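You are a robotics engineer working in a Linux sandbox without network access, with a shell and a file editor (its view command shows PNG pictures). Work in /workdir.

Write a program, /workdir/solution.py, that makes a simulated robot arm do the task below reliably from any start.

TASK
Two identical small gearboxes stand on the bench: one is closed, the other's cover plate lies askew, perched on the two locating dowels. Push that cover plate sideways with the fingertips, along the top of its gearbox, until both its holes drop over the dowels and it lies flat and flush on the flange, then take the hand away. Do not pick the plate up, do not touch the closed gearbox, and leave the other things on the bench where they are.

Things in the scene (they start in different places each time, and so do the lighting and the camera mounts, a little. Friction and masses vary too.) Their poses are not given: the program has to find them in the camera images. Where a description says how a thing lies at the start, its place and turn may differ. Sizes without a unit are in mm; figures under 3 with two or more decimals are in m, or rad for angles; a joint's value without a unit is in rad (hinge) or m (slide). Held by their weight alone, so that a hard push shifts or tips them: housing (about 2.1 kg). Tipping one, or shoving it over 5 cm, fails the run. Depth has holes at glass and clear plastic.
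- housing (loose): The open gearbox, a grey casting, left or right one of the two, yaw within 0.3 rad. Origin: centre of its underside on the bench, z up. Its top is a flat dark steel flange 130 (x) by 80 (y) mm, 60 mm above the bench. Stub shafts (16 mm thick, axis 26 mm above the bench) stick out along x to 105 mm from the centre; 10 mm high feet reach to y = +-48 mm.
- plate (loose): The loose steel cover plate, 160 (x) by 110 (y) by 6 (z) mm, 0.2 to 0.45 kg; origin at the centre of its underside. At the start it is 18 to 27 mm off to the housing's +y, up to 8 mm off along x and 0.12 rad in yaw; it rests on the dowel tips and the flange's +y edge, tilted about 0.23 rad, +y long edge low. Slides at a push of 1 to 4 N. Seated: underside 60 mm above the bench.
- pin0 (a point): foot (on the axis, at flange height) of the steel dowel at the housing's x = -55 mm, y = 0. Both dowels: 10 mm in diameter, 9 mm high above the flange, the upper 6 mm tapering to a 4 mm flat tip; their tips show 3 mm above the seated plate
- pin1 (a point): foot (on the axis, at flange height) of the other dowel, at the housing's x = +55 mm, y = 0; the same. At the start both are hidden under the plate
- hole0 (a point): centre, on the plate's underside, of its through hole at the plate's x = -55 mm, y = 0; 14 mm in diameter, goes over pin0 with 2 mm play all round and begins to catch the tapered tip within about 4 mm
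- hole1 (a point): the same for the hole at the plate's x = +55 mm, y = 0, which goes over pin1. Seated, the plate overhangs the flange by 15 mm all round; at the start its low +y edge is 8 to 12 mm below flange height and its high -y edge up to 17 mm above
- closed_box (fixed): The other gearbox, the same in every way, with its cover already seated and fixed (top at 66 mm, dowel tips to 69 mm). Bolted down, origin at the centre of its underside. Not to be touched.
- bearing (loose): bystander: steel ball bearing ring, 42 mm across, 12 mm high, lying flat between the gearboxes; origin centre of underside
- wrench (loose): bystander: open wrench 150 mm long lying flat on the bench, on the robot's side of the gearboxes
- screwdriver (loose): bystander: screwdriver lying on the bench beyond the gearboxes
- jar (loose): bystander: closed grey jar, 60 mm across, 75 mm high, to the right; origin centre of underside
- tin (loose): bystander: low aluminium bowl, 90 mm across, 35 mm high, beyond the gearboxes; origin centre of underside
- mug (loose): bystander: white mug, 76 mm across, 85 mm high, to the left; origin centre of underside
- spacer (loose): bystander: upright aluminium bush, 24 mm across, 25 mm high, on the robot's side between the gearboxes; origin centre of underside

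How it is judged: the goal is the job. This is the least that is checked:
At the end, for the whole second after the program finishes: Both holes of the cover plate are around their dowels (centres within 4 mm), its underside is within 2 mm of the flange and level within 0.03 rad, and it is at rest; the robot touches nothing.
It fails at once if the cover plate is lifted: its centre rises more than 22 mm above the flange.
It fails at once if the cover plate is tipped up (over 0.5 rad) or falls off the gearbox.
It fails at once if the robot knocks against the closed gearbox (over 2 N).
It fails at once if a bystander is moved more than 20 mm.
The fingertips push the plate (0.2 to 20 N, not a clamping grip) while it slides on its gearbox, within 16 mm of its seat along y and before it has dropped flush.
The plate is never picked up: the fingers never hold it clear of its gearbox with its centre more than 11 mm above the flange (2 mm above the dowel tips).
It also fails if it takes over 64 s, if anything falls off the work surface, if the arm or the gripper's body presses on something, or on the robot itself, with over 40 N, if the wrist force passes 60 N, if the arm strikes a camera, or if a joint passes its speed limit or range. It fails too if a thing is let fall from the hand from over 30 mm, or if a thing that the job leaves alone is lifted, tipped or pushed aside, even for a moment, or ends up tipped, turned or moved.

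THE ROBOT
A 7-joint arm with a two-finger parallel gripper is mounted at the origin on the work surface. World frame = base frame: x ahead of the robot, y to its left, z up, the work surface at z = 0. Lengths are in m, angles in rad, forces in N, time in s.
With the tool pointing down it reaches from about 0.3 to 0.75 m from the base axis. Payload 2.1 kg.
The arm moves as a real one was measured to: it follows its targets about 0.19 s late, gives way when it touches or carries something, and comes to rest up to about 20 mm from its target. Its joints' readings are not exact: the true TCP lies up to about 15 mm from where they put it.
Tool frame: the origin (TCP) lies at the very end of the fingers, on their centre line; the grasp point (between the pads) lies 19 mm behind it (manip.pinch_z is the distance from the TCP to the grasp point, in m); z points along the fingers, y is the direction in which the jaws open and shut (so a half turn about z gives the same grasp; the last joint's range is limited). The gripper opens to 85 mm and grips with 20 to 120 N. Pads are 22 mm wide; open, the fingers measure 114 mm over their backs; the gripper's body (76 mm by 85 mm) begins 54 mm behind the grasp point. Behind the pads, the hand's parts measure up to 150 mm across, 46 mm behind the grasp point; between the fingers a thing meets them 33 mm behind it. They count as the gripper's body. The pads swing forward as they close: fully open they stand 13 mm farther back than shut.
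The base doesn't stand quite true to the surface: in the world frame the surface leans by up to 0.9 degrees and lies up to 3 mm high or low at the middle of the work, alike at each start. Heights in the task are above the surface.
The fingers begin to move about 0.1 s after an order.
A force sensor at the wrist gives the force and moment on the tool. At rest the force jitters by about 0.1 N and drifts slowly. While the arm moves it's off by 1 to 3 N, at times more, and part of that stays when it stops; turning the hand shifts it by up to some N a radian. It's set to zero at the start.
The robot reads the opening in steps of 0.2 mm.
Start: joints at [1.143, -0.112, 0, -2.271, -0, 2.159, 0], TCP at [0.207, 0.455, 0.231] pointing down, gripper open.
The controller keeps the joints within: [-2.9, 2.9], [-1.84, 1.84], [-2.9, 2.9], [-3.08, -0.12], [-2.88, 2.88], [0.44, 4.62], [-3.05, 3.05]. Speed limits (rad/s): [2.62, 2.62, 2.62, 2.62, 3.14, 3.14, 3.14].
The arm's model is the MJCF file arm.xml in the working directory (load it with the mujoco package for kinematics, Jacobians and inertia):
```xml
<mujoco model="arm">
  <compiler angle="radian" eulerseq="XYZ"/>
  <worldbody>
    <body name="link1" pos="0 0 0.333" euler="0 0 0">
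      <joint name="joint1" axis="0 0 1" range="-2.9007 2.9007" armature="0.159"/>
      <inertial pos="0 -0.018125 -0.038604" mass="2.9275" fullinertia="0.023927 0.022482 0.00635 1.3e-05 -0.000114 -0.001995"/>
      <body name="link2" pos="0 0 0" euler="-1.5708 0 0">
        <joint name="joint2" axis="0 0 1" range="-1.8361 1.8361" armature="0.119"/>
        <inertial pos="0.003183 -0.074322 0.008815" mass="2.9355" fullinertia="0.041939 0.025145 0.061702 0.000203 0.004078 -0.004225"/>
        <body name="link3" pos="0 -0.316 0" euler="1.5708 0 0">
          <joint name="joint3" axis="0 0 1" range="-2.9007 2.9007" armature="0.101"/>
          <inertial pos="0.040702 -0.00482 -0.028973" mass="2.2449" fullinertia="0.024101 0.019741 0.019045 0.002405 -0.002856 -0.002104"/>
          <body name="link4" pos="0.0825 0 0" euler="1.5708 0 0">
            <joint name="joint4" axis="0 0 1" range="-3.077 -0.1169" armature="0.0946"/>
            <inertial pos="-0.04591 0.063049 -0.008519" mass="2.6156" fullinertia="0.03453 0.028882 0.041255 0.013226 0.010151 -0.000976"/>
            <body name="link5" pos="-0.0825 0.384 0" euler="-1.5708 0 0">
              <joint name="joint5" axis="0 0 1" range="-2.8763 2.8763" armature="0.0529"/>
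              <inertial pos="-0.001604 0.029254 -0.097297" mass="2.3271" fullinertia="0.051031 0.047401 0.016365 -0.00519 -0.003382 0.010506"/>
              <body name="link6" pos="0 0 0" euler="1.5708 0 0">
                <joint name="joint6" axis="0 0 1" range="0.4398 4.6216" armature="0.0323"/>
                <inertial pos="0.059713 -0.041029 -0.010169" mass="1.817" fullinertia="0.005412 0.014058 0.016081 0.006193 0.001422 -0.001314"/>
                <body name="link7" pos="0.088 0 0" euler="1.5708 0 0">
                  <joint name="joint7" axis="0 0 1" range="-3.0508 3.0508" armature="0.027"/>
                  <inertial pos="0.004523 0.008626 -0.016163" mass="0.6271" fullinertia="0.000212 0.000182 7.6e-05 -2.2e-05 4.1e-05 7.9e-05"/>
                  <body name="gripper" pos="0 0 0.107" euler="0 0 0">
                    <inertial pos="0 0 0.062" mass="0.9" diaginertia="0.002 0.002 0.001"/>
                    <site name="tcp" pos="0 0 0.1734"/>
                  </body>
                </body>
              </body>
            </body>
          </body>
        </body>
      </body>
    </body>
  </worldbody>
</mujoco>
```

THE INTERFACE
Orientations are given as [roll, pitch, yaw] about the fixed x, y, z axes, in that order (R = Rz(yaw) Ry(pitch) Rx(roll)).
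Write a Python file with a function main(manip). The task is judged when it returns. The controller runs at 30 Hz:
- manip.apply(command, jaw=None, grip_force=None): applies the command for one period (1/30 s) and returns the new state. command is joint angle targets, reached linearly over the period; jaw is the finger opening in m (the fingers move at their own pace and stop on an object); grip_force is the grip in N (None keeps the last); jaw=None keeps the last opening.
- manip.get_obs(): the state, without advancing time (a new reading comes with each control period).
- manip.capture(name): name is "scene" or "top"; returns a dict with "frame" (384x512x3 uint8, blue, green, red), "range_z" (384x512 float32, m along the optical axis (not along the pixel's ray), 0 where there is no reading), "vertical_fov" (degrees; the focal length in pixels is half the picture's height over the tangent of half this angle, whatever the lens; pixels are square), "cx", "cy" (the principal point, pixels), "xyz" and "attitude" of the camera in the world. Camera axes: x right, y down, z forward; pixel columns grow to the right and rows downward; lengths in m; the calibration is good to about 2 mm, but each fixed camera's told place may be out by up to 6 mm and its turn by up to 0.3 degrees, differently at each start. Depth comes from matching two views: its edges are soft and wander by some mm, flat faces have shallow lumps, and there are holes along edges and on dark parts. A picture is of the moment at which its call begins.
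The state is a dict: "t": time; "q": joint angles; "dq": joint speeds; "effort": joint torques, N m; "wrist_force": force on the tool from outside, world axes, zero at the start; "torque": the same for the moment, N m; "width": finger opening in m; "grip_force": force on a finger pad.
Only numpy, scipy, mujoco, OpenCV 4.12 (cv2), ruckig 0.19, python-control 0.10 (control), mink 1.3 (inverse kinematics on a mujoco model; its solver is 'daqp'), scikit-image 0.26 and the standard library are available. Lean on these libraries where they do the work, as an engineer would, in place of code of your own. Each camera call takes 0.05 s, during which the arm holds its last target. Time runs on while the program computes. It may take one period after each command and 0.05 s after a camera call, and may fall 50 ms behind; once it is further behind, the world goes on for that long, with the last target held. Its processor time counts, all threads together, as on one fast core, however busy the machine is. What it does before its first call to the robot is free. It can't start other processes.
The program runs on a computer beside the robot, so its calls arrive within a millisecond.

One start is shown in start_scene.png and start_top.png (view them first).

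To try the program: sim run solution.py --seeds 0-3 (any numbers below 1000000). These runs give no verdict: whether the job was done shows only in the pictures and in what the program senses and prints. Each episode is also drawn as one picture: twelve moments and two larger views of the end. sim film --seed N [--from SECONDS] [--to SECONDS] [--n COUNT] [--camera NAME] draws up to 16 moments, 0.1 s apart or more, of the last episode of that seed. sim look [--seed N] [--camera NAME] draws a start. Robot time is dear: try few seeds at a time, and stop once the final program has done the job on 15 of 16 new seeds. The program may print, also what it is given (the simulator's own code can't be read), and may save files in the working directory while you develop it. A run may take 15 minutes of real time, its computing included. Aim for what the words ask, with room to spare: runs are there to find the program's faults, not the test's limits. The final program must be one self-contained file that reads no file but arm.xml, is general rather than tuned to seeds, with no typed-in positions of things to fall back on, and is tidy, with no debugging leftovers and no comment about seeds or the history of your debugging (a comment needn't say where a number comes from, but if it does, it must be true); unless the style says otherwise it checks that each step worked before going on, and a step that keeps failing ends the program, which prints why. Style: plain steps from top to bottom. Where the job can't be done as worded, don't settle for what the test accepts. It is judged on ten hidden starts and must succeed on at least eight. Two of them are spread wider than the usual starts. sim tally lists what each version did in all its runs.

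View /workdir/start_scene.png

View /workdir/start_top.png

```bash
cd /workdir; ls -la; sim --help; nproc
```

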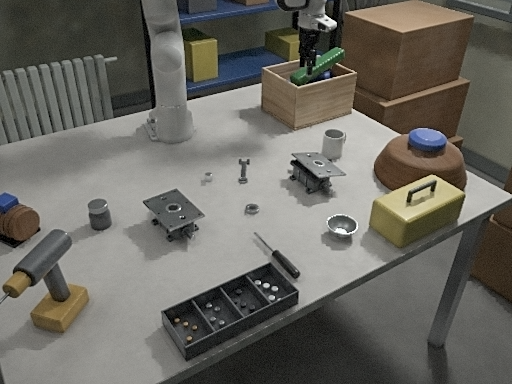

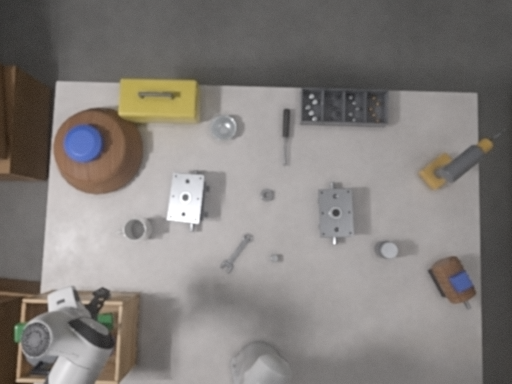

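```text
total 544
drwxr-xr-x  3 agent agent   4096 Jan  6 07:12 .
drwxr-xr-x 23 root  root    4096 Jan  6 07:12 ..
-rw-r--r--  1 agent agent   2519 Jan  1  1970 arm.xml
drwxr-xr-x  2 agent agent   4096 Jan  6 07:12 pics
-rw-r--r--  1 agent agent 310725 Jan  1  1970 start_scene.png
-rw-r--r--  1 agent agent 226624 Jan  1  1970 start_top.png
usage: sim [-h] {run,look,film,tally} ...

positional arguments:
  {run,look,film,tally}

options:
  -h, --help            show this help message and exit
4
```

```bash
cd /workdir; sim run --help; sim look --help; sim film --help; ls pics; mkdir -p data; cat > grab.py <<'E'
import numpy as np, pickle, time
def main(manip):
    d={'obs':manip.get_obs(),'top':[],'scene':[]}
    for i in range(6):
        for n in ('top','scene'): d[n].append(manip.capture(n))
    print(d['obs'], manip.pinch_z, [a for a in dir(manip) if not a.startswith('_')])
    for n in ('top','scene'): print({k:v for k,v in d[n][0].items() if k not in('frame','range_z')})
    import os
    pickle.dump(d,open('data/g%d.pkl'%len(os.listdir('data')),'wb'))
E
time sim run grab.py --seeds 0-3; ls data pics
```

```text
usage: sim run [-h] [--seeds SEEDS] [--film] program

positional arguments:
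  program

options:
  -h, --help     show this help message and exit
  --seeds SEEDS
  --film
usage: sim look [-h] [--seed SEED] [--camera CAMERA]

options:
  -h, --help       show this help message and exit
  --seed SEED
  --camera CAMERA
usage: sim film [-h] [--seed SEED] [--from START] [--to STOP] [--n N]
                [--camera CAMERA]

options:
  -h, --help       show this help message and exit
  --seed SEED
  --from START
  --to STOP
  --n N
  --camera CAMERA
seed 0: ran (1.9 s)
  peaks (forces smoothed over 0.04 s; joint_speed as a share of its limit): {'wrist_N': 0.03, 'joint_speed': 0.0}
  printed:
    {'t': 0.0, 'q': array([ 1.14299796e+00, -1.05561233e-01,  3.80989669e-06, -2.27349524e+00,
            9.08292573e-08,  2.15858542e+00,  3.70957211e-06]), 'dq': array([-0.00126971, -0.00013078, -0.0007801 ,  0.00047823,  0.00078734,
            0.00157464,  0.00018223]), 'effort': array([ -0.05398689, -28.47199566,  -0.13328957,  23.65125287,
             0.65578917,   2.66004265,   0.04643872]), 'wrist_force': array([0., 0., 0.]), 'torque': array([-0.00359043, -0.00232242, -0.00540057]), 'grip_force': 0.0, 'width': 0.085306} 0.0187 ['PlanningError', 'apply', 'capture', 'get_obs', 'pinch_z']
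    {'vertical_fov': 49.39337896921846, 'cx': 258.3716198420445, 'cy': 187.40728821841407, 'xyz': array([ 0.44932491, -0.01414377,  1.42281097]), 'attitude': array([-3.05158977,  0.00707839, -1.57814005])}
    {'vertical_fov': 42.835916259861314, 'cx': 261.21095672299805, 'cy': 189.71948239242948, 'xyz': array([ 1.51835521, -0.66238425,  0.91230808]), 'attitude': array([-2.19390549, -0.01141083,  0.96736873])}
seed 1: ran (1.9 s)
  peaks (forces smoothed over 0.04 s; joint_speed as a share of its limit): {'wrist_N': 0.03, 'joint_speed': 0.0}
  printed:
    {'t': 0.0, 'q': array([ 1.14300036e+00, -1.05559029e-01,  4.54774074e-07, -2.27349764e+00,
            7.70442394e-07,  2.15859179e+00, -1.04569669e-06]), 'dq': array([-0.001098  ,  0.0003053 ,  0.00146017,  0.00149405,  0.00093474,
            0.00068334,  0.00051864]), 'effort': array([ -0.05296901, -28.46442168,  -0.12964848,  23.66026885,
             0.66253597,   2.66295159,   0.04632014]), 'wrist_force': array([0., 0., 0.]), 'torque': array([ 0.00532934, -0.01219328,  0.0036075 ]), 'grip_force': 0.0, 'width': 0.085306} 0.0187 ['PlanningError', 'apply', 'capture', 'get_obs', 'pinch_z']
    {'vertical_fov': 49.39337896921846, 'cx': 258.3716198420445, 'cy': 187.40728821841407, 'xyz': array([ 0.43178103, -0.00375085,  1.4439282 ]), 'attitude': array([-3.04375922,  0.01192377, -1.59089718])}
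    {'vertical_fov': 42.835916259861314, 'cx': 261.21095672299805, 'cy': 189.71948239242948, 'xyz': array([ 1.52121768, -0.68347041,  0.87375758]), 'attitude': array([-2.16923587, -0.01636877,  0.9517243 ])}
seed 2: ran (1.9 s)
  peaks (forces smoothed over 0.04 s; joint_speed as a share of its limit): {'wrist_N': 0.03, 'joint_speed': 0.0}
  printed:
    {'t': 0.0, 'q': array([ 1.14300360e+00, -1.05558946e-01,  2.00209686e-06, -2.27349547e+00,
           -1.84702646e-06,  2.15859372e+00,  5.57634960e-07]), 'dq': array([ 6.36491963e-04,  7.73801379e-04,  8.96061271e-04, -3.77817730e-04,
            7.89782024e-04,  8.41925888e-05,  1.55663864e-04]), 'effort': array([ -0.05412353, -28.47137374,  -0.1409684 ,  23.65117026,
             0.65786414,   2.66055668,   0.03824627]), 'wrist_force': array([0., 0., 0.]), 'torque': array([ 0.00134218,  0.00700221, -0.00381367]), 'grip_force': 0.0, 'width': 0.085306} 0.0187 ['PlanningError', 'apply', 'capture', 'get_obs', 'pinch_z']
    {'vertical_fov': 49.39337896921846, 'cx': 258.3716198420445, 'cy': 187.40728821841407, 'xyz': array([0.44320074, 0.01315853, 1.44940233]), 'attitude': array([-3.04683481, -0.01363486, -1.55624428])}
    {'vertical_fov': 42.835916259861314, 'cx': 261.21095672299805, 'cy': 189.71948239242948, 'xyz': array([ 1.537689  , -0.65610649,  0.89816497]), 'attitude': array([-2.19269111,  0.01108553,  0.96828935])}
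seed 3: ran (1.9 s)
  peaks (forces smoothed over 0.04 s; joint_speed as a share of its limit): {'wrist_N': 0.03, 'joint_speed': 0.0}
  printed:
    {'t': 0.0, 'q': array([ 1.14300127e+00, -1.05559379e-01, -4.00816714e-07, -2.27349574e+00,
            4.00841396e-06,  2.15859052e+00,  1.31625684e-06]), 'dq': array([ 2.35632368e-05,  1.00554846e-03, -3.93553276e-05, -1.04421416e-04,
            2.20893698e-04, -9.22427787e-04,  2.53602379e-06]), 'effort': array([ -0.04643396, -28.46813939,  -0.13701411,  23.6442533 ,
             0.65766723,   2.66495281,   0.04790086]), 'wrist_force': array([0., 0., 0.]), 'torque': array([-0.00354691, -0.00493084, -0.00754011]), 'grip_force': 0.0, 'width': 0.085306} 0.0187 ['PlanningError', 'apply', 'capture', 'get_obs', 'pinch_z']
    {'vertical_fov': 49.39337896921846, 'cx': 258.3716198420445, 'cy': 187.40728821841407, 'xyz': array([ 0.45622894, -0.00364696,  1.45019294]), 'attitude': array([-3.07245275,  0.01493933, -1.54738555])}
    {'vertical_fov': 42.835916259861314, 'cx': 261.21095672299805, 'cy': 189.71948239242948, 'xyz': array([ 1.53691066, -0.67155752,  0.8993069 ]), 'attitude': array([-2.19344538, -0.00270841,  0.96951311])}
4 run
data:
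g0.pkl
g1.pkl
g2.pkl
g3.pkl

pics:

real	0m10.985s
user	0m0.028s
sys	0m0.009s
```

```bash
cd /workdir; cat > viz.py <<'E'
import numpy as np, pickle, cv2, sys
from scipy.spatial.transform import Rotation as Rot
def cloud(c,z=None):
    z=c['range_z'] if z is None else z
    f=192/np.tan(np.radians(c['vertical_fov'])/2)
    v,u=np.mgrid[:384,:512]
    P=np.stack([(u-c['cx'])/f*z,(v-c['cy'])/f*z,z],-1)
    return P@Rot.from_euler('xyz',c['attitude']).as_matrix().T+c['xyz']
if __name__=='__main__':
  rows=[]
  for i in range(4):
    d=pickle.load(open(f'data/g{i}.pkl','rb'))
    r=[]
    for n,sl in(('top',np.s_[140:280,130:390]),('scene',np.s_[125:265,110:370])):
        c=d[n][0]
        P=cloud(c); h=cv2.applyColorMap(np.clip((P[...,2]+.01)/.1*255,0,255).astype('u1'),cv2.COLORMAP_TURBO); h[c['range_z']==0]=0
        r.append(np.hstack([cv2.resize(x[sl],None,fx=3,fy=3,interpolation=cv2.INTER_NEAREST) for x in(c['frame'],h)]))
        Z=np.array([x['range_z'] for x in d[n]])[:,sl[0],sl[1]]; ok=(Z>0).all(0); print(n,'temporal std',np.median(Z.std(0)[ok]), np.array([x['frame'] for x in d[n]]).std(0).mean())
    rows.append(np.vstack(r))
  cv2.imwrite('a.png',np.vstack(rows[:2]));cv2.imwrite('b.png',np.vstack(rows[2:]))
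E
python3 viz.py
```

View /workdir/a.png

View /workdir/b.png

```text
top temporal std 0.002793809 1.2529158729459102
scene temporal std 0.003335889 2.1634275554382194
top temporal std 0.0027784759 1.3982222015953094
scene temporal std 0.0033298861 2.37673123774892
top temporal std 0.0028341543 1.1856334840287723
scene temporal std 0.00337833 2.2864778421881815
top temporal std 0.002718465 1.1915387888733688
scene temporal std 0.003314473 2.3863376049913914
```

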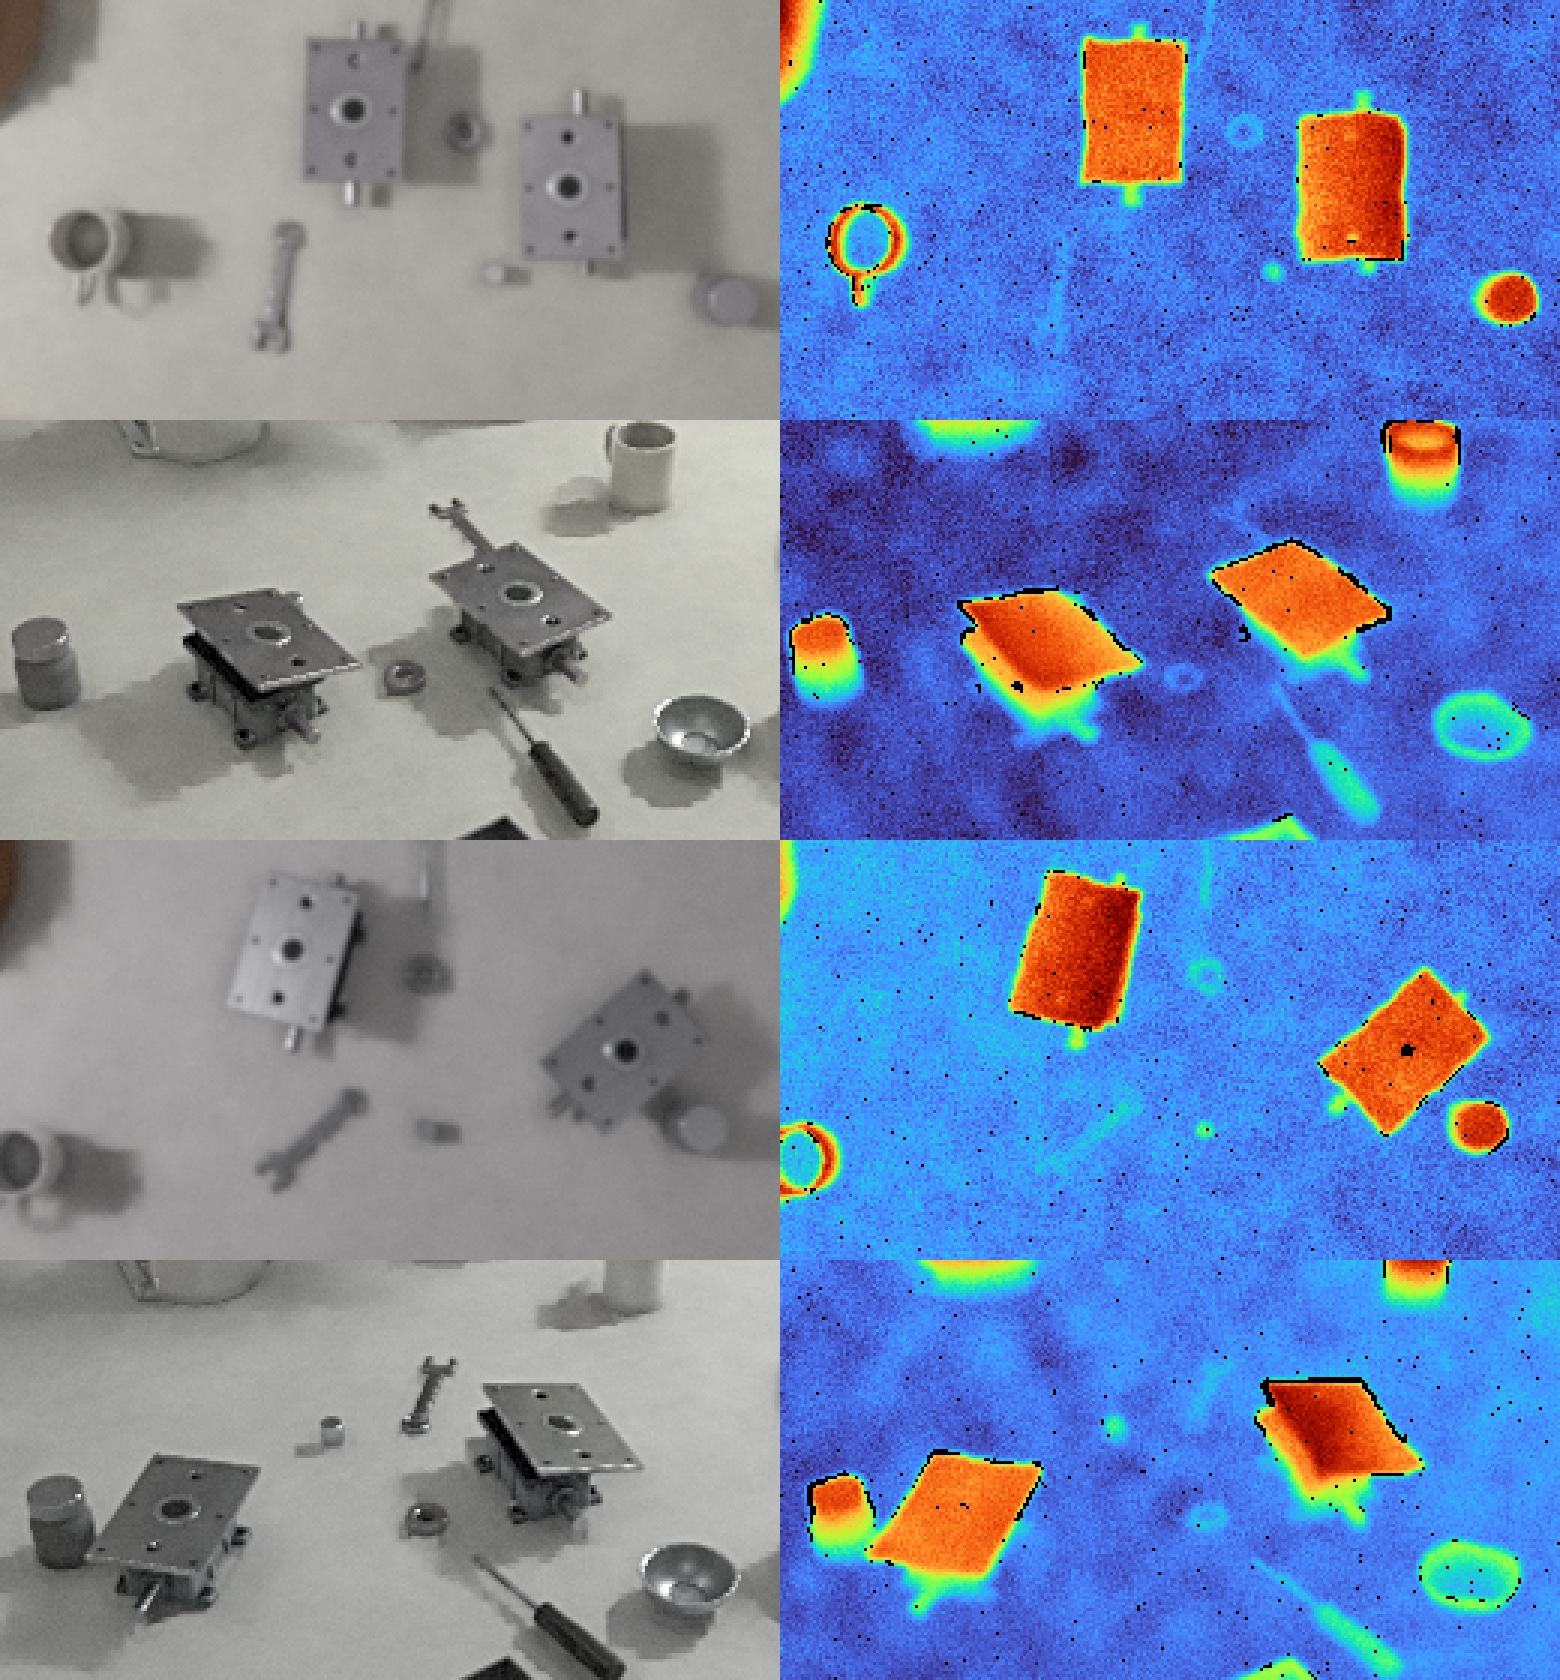

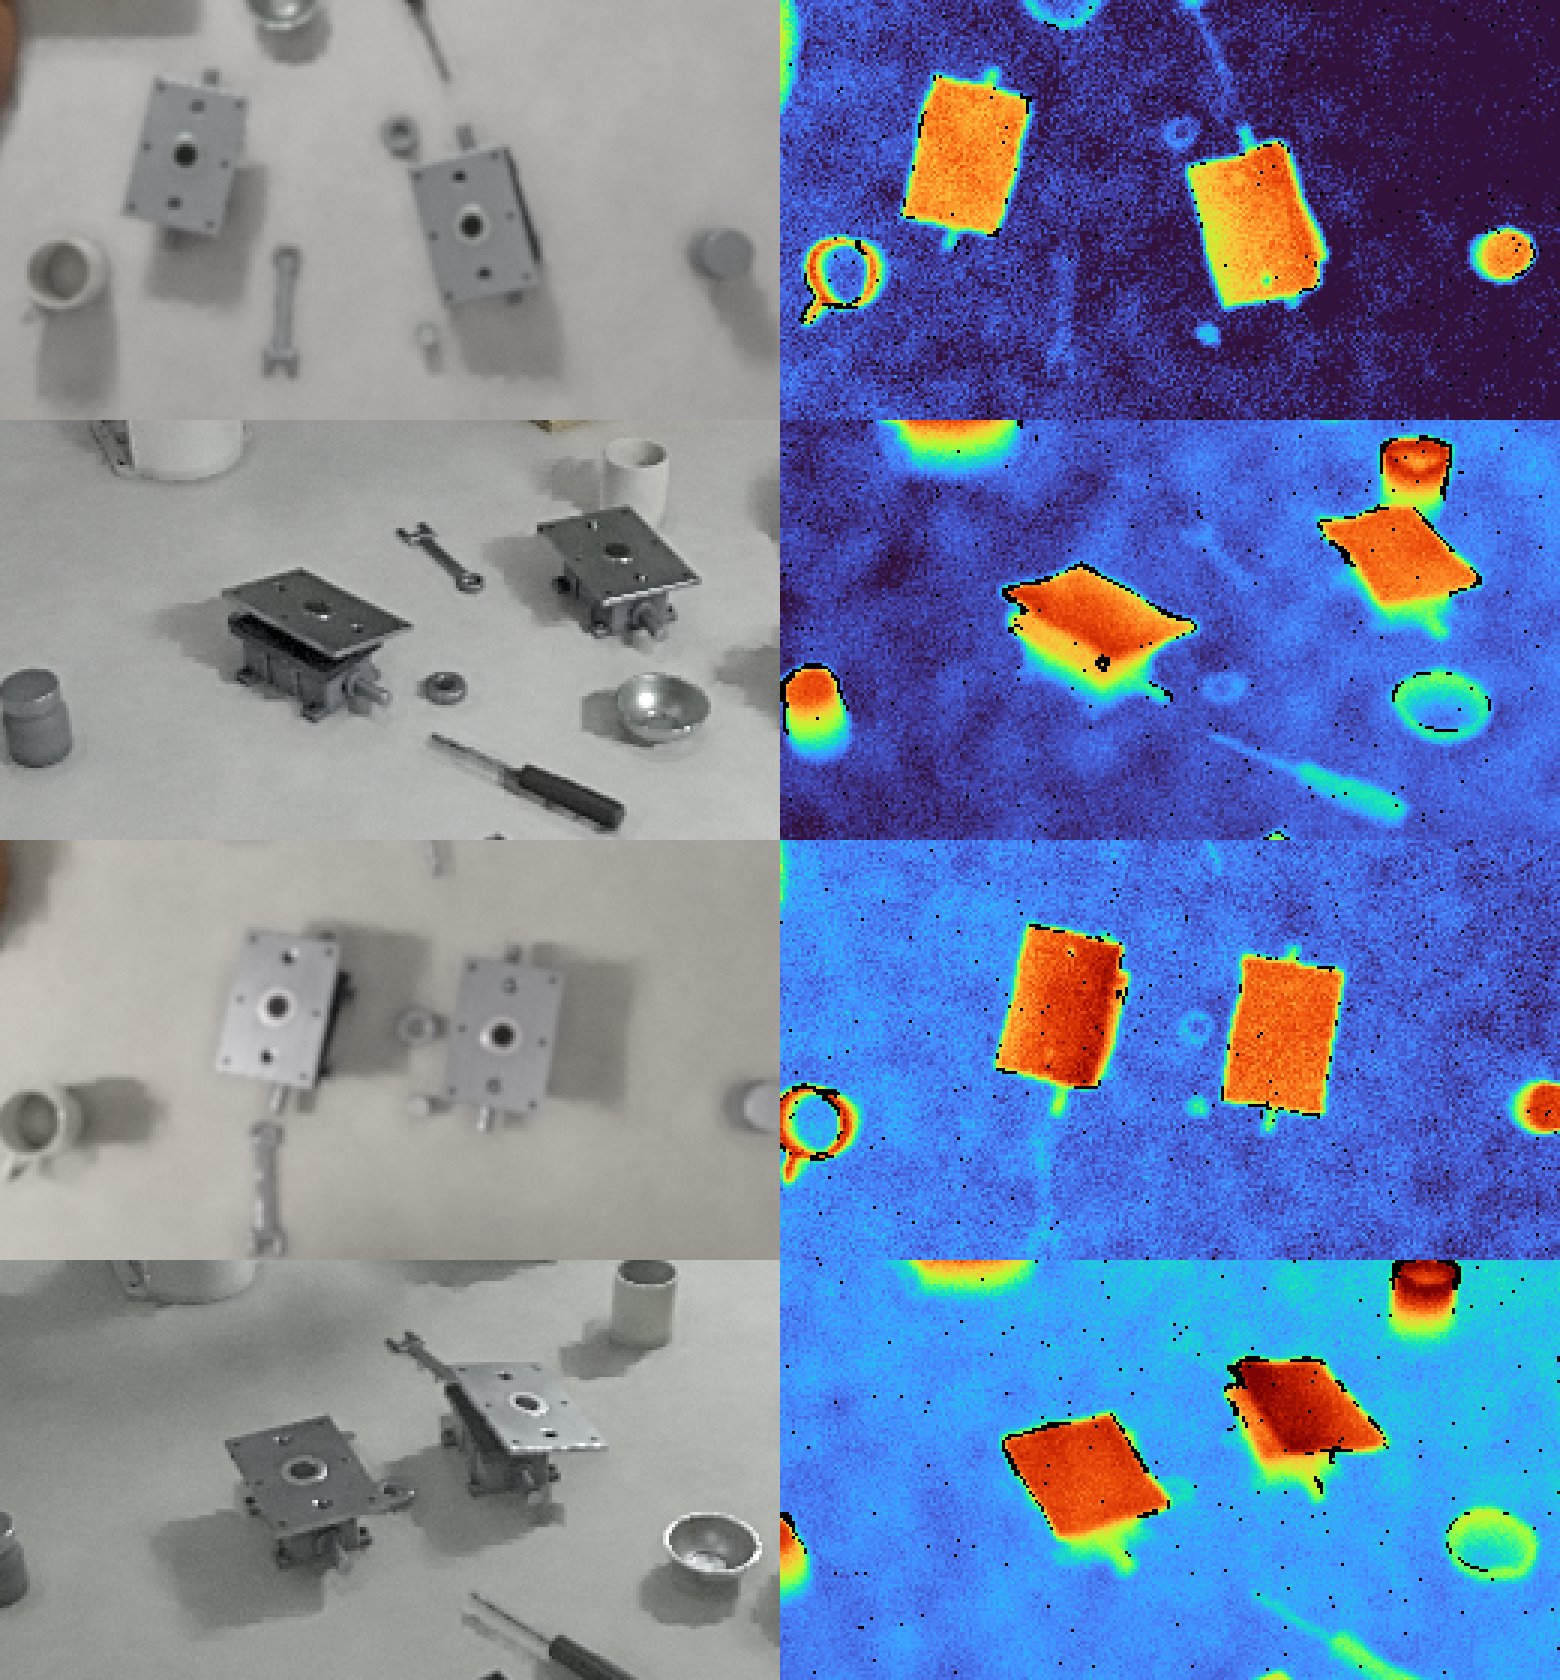

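```bash
cd /workdir; cat > viz2.py <<'E'
from viz import *
cen={0:((320,202),(200,197)),1:((228,177),(297,185)),2:((288,215),(214,192)),3:((223,196),(283,180))}
rows=[]
for i in range(4):
    d=pickle.load(open(f'data/g{i}.pkl','rb')); r=[]
    for n,(u,v) in zip(('top','scene'),cen[i]):
        sl=np.s_[v-42:v+42,u-42:u+42]
        im=np.mean([x['frame'] for x in d[n]],0)
        Z=np.array([x['range_z'] for x in d[n]]); z=Z.sum(0)/np.maximum((Z>0).sum(0),1)
        P=cloud(d[n][0],z); h=cv2.applyColorMap(np.clip((P[...,2]+.01)/.1*255,0,255).astype('u1'),cv2.COLORMAP_TURBO); h[z==0]=0
        im=(255*(im/200).clip(0,1)**.7).astype('u1')
        r+= [cv2.resize(im[sl],None,fx=6,fy=6,interpolation=cv2.INTER_CUBIC),cv2.resize(h[sl],None,fx=6,fy=6,interpolation=cv2.INTER_NEAREST)]
    rows.append(np.hstack(r))
cv2.imwrite('a.png',np.vstack(rows))
E
python3 viz2.py; ls -R pics; sim look --seed 0 --camera foo
```

View /workdir/a.png

```text
pics:
refused: cameras: scene, top
```

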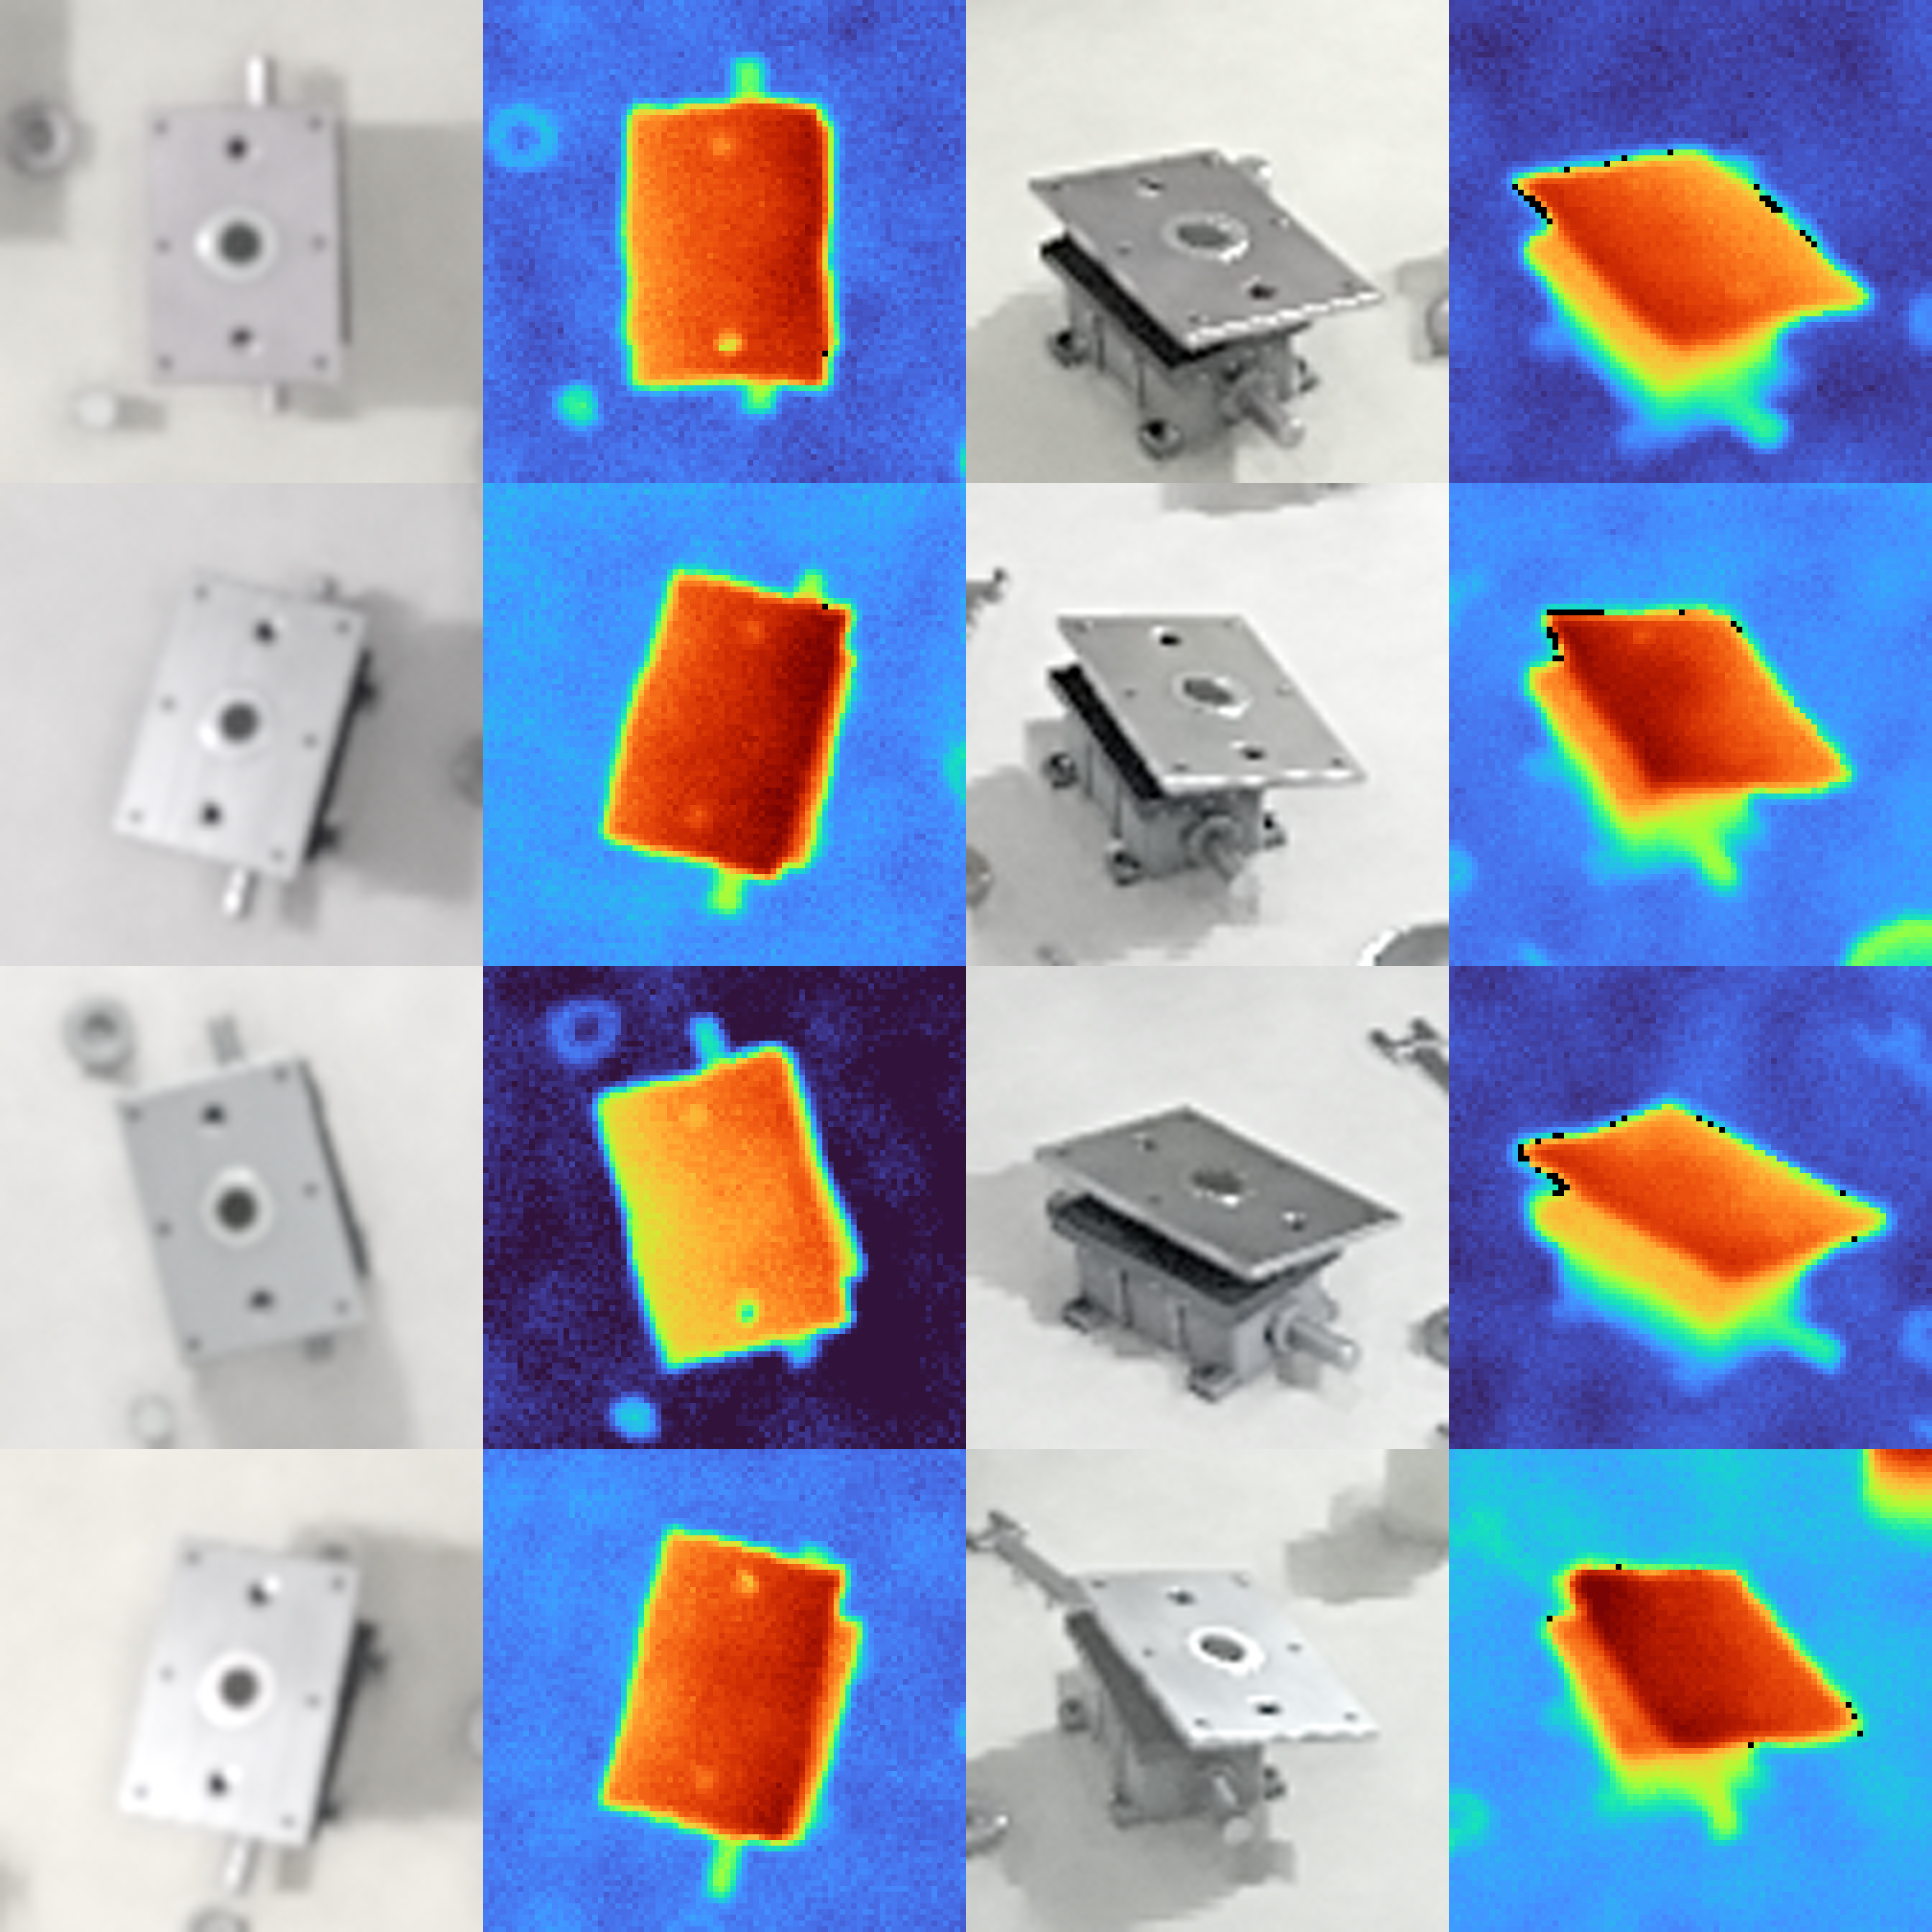

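```bash
cd /workdir; cat > base.py <<'E'
import cv2, mink, mujoco, numpy as np
from scipy.spatial.transform import Rotation
cv2.setNumThreads(1)
DT=1/30
def rz(a): return Rotation.from_euler('z',a).as_matrix()
class View:
    def __init__(s,shots):
        c=shots[0]
        s.f=c['frame'].shape[0]/2/np.tan(np.radians(c['vertical_fov'])/2)
        s.c=np.array([c['cx'],c['cy']]); s.R=Rotation.from_euler('xyz',c['attitude']).as_matrix(); s.t=np.array(c['xyz'])
        s.grey=np.mean([x['frame'] for x in shots],axis=(0,3),dtype=np.float32)
        Z=np.array([x['range_z'] for x in shots]); n=(Z>0).sum(0); z=Z.sum(0)/np.maximum(n,1); z[n==0]=np.nan
        v,u=np.indices(z.shape)
        s.P=np.stack([(u-s.c[0])/s.f*z,(v-s.c[1])/s.f*z,z],-1)@s.R.T+s.t
    def level(s):
        p=s.P[::3,::3].reshape(-1,3); p=p[(np.hypot(p[:,0]-.5,p[:,1]*.7)<.3)&(abs(p[:,2])<.04)]
        A=np.c_[p[:,:2],np.ones(len(p))]; k=np.array([0,0,np.median(p[:,2])])
        for tol in(.015,.008,.004,.004):
            m=abs(A@k-p[:,2])<tol; k=np.linalg.lstsq(A[m],p[m,2],rcond=None)[0]
        s.plane=k
        n=np.array([-k[0],-k[1],1]); Q=Rotation.align_vectors([[0,0,1]],[n/np.linalg.norm(n)])[0].as_matrix(); o=np.array([0,0,k[2]])
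        s.Q,s.o=Q,o
        s.P=(s.P-o)@Q.T; s.R=Q@s.R; s.t=Q@(s.t-o)
        return s
    def project(s,p):
        q=(p-s.t)@s.R
        return q[...,:2]/q[...,2:]*s.f+s.c
def find_plates(v):
    h=v.P[...,2]; hf=np.nan_to_num(h).astype('f4'); hf=cv2.medianBlur(hf,3)
    m=((hf>.042)&(hf<.1)).astype('u1'); m=cv2.morphologyEx(m,cv2.MORPH_CLOSE,np.ones((3,3)))
    px=(v.t[2]-.066)/v.f; k=int(.075/px)|1
    core=cv2.morphologyEx(m,cv2.MORPH_OPEN,cv2.getStructuringElement(cv2.MORPH_ELLIPSE,(k,k)))
    n,lab=cv2.connectedComponents(core); out=[]
    for i in range(1,n):
        b=(lab==i)&np.isfinite(h); p=v.P[b]
        c=p[:,:2].mean(0); w,V=np.linalg.eigh(np.cov(p[:,:2].T)); size=np.sqrt(12*w)
        p=v.P[(cv2.erode(b.astype('u1'),np.ones((7,7)))>0)]
        if len(p)<50: continue
        A=np.c_[p[:,:2]-c,np.ones(len(p))]; k=np.linalg.lstsq(A,p[:,2],rcond=None)[0]
        yaw=np.arctan(V[1,1]/V[0,1])
        if abs(size[0]-.11)<.02 and abs(size[1]-.155)<.025 and abs(k[2]-.068)<.012: out.append(dict(c=c,yaw=yaw,size=size,k=k,tilt=np.hypot(*k[:2]),rms=(A@k-p[:,2]).std()))
    return sorted(out,key=lambda d:-d['tilt'])
if __name__=='__main__':
    import pickle,glob
    np.set_printoptions(precision=4,suppress=True)
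    for f in sorted(glob.glob('data/g*.pkl')):
        d=pickle.load(open(f,'rb')); v=View(d['top']).level(); print(f,v.plane,View(d['scene']).level().plane)
        for p in find_plates(v): print(p)
E
python3 base.py
cat base.py | sed '/^if __name__/,$d' > hover.py; cat >> hover.py <<'E'
import pickle,os
M=mujoco.MjModel.from_xml_path('arm.xml'); C=mink.Configuration(M)
T=mink.FrameTask('tcp','site',1,.3); PO=mink.PostureTask(M,1e-3)
def fk(q):
    C.update(q); X=C.get_transform_frame_to_world('tcp','site'); return X.translation().copy(),X.rotation().as_matrix()
def ik(q,p,yaw):
    C.update(q); PO.set_target(q)
    T.set_target(mink.SE3.from_rotation_and_translation(mink.SO3.from_rpy_radians(np.pi,0,yaw),p))
    for _ in range(3): C.integrate_inplace(mink.solve_ik(C,[T,PO],1,'daqp',1e-6),1)
    return C.q.copy()
def main(manip):
    d={n:[manip.capture(n) for _ in range(6)] for n in('top','scene')}
    v=View(d['top']).level(); pl=find_plates(v)[0]; print(pl)
    q=manip.get_obs()['q'].copy(); p,R=fk(q); yaw=np.arctan2(R[1,0],R[0,0]); log=[]; d['log']=log; d['h']=[]
    def go(p1,y1,dur,hold=0):
        nonlocal q,p,yaw
        n=int(dur*30)
        for i in range(1,n+1+int(hold*30)):
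            s=min(i/n,1)
            if dur<3.5: s=s*s*(3-2*s)
            q=ik(q,p+(p1-p)*s,yaw+(y1-yaw)*s); o=manip.apply(q); log.append((q.copy(),o))
        p,yaw=p1,y1
    def snap(): d['h'].append(dict(obs=manip.get_obs(),**{n:[manip.capture(n) for _ in range(3)] for n in('top','scene')}))
    Rp=rz(pl['yaw']); c=np.r_[pl['c'],0]; Y=pl['yaw']+np.pi/2
    go(p+[0,0,.06],yaw,.7); go(c+Rp@[0,.085,.25],Y,2.5); go(c+Rp@[0,.085,.12],Y,1.2,1); snap()
    go(c+Rp@[0,.055,.12],Y,4,1); go(c+Rp@[0.01,.045,.12],Y,3.6,1);go(c+Rp@[-0.01,.035,.12],Y,3.6,1); snap()
    pickle.dump(d,open('data/g%d.pkl'%len(os.listdir('data')),'wb'))
E
sim run hover.py --seeds 4-6
```

```text
data/g0.pkl [0.0014 0.0053 0.0029] [ 0.0036  0.0063 -0.0027]
{'c': array([ 0.5084, -0.1864]), 'yaw': np.float64(0.02665818925439747), 'size': array([0.1068, 0.1519]), 'k': array([ 0.0095, -0.2145,  0.071 ]), 'tilt': np.float64(0.21467800617793184), 'rms': np.float64(0.0027049613842789243)}
{'c': array([0.5877, 0.0573]), 'yaw': np.float64(0.004304094669481026), 'size': array([0.1013, 0.1482]), 'k': array([ 0.0092, -0.0109,  0.0655]), 'tilt': np.float64(0.014296826319307286), 'rms': np.float64(0.0016110633124415818)}
data/g1.pkl [0.0051 0.0088 0.0052] [0.0011 0.0132 0.0046]
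{'c': array([0.6064, 0.0938]), 'yaw': np.float64(-0.2400174481007226), 'size': array([0.1085, 0.1482]), 'k': array([-0.0647, -0.2144,  0.0712]), 'tilt': np.float64(0.22393135399513248), 'rms': np.float64(0.001825679537076259)}
{'c': array([ 0.503 , -0.2685]), 'yaw': np.float64(-0.8587203532593283), 'size': array([0.1006, 0.1483]), 'k': array([ 0.0354, -0.0021,  0.0661]), 'tilt': np.float64(0.03544224290858084), 'rms': np.float64(0.0017729592796539282)}
data/g2.pkl [-0.001   0.0133 -0.0068] [ 0.0033  0.0137 -0.0021]
{'c': array([ 0.4744, -0.087 ]), 'yaw': np.float64(0.23086229571895187), 'size': array([0.1096, 0.1512]), 'k': array([ 0.0811, -0.1967,  0.0702]), 'tilt': np.float64(0.2127658589817797), 'rms': np.float64(0.003115933282002886)}
{'c': array([0.5609, 0.2331]), 'yaw': np.float64(-0.2190441046424462), 'size': array([0.1039, 0.149 ]), 'k': array([-0.002 , -0.0027,  0.0678]), 'tilt': np.float64(0.0033604345152345072), 'rms': np.float64(0.0015929163973128324)}
data/g3.pkl [0.0019 0.01   0.0029] [-0.0017  0.0116  0.0116]
{'c': array([0.5453, 0.1053]), 'yaw': np.float64(-0.17436384345098), 'size': array([0.1102, 0.1498]), 'k': array([-0.0485, -0.1984,  0.0701]), 'tilt': np.float64(0.20425692041897167), 'rms': np.float64(0.00245320754295956)}
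{'c': array([ 0.5149, -0.1298]), 'yaw': np.float64(-0.21140341207930685), 'size': array([0.1018, 0.1467]), 'k': array([ 0.012 , -0.0042,  0.0658]), 'tilt': np.float64(0.012683018982267476), 'rms': np.float64(0.0016471707880668955)}
seed 4: ran (22.1 s)
  peaks (forces smoothed over 0.04 s; joint_speed as a share of its limit): {'wrist_N': 0.86, 'joint_speed': 0.2}
  printed:
    {'c': array([0.54806446, 0.069439  ]), 'yaw': np.float64(-0.28531001131316047), 'size': array([0.1111022 , 0.15131513]), 'k': array([-0.05108145, -0.20061331,  0.07103883]), 'tilt': np.float64(0.2070145255053563), 'rms': np.float64(0.0018567878610084064)}
seed 5: ran (22.1 s)
  peaks (forces smoothed over 0.04 s; joint_speed as a share of its limit): {'wrist_N': 0.9, 'joint_speed': 0.26}
  printed:
    {'c': array([ 0.50309772, -0.10674926]), 'yaw': np.float64(-0.14158789673657943), 'size': array([0.10606986, 0.150952  ]), 'k': array([-0.04067185, -0.23090035,  0.07015506]), 'tilt': np.float64(0.23445505354264207), 'rms': np.float64(0.0030907790101065685)}
seed 6: ran (22.1 s)
  peaks (forces smoothed over 0.04 s; joint_speed as a share of its limit): {'wrist_N': 0.85, 'joint_speed': 0.18}
  printed:
    {'c': array([0.49196509, 0.19451054]), 'yaw': np.float64(-0.12716465443080904), 'size': array([0.10566804, 0.14548646]), 'k': array([-0.02028146, -0.22483407,  0.07130108]), 'tilt': np.float64(0.22574697942530367), 'rms': np.float64(0.002214569450132632)}
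seed 4 drawn, picture: /workdir/pics/film_7_4.png
seed 5 drawn, picture: /workdir/pics/film_7_5.png
seed 6 drawn, picture: /workdir/pics/film_7_6.png
3 run
```

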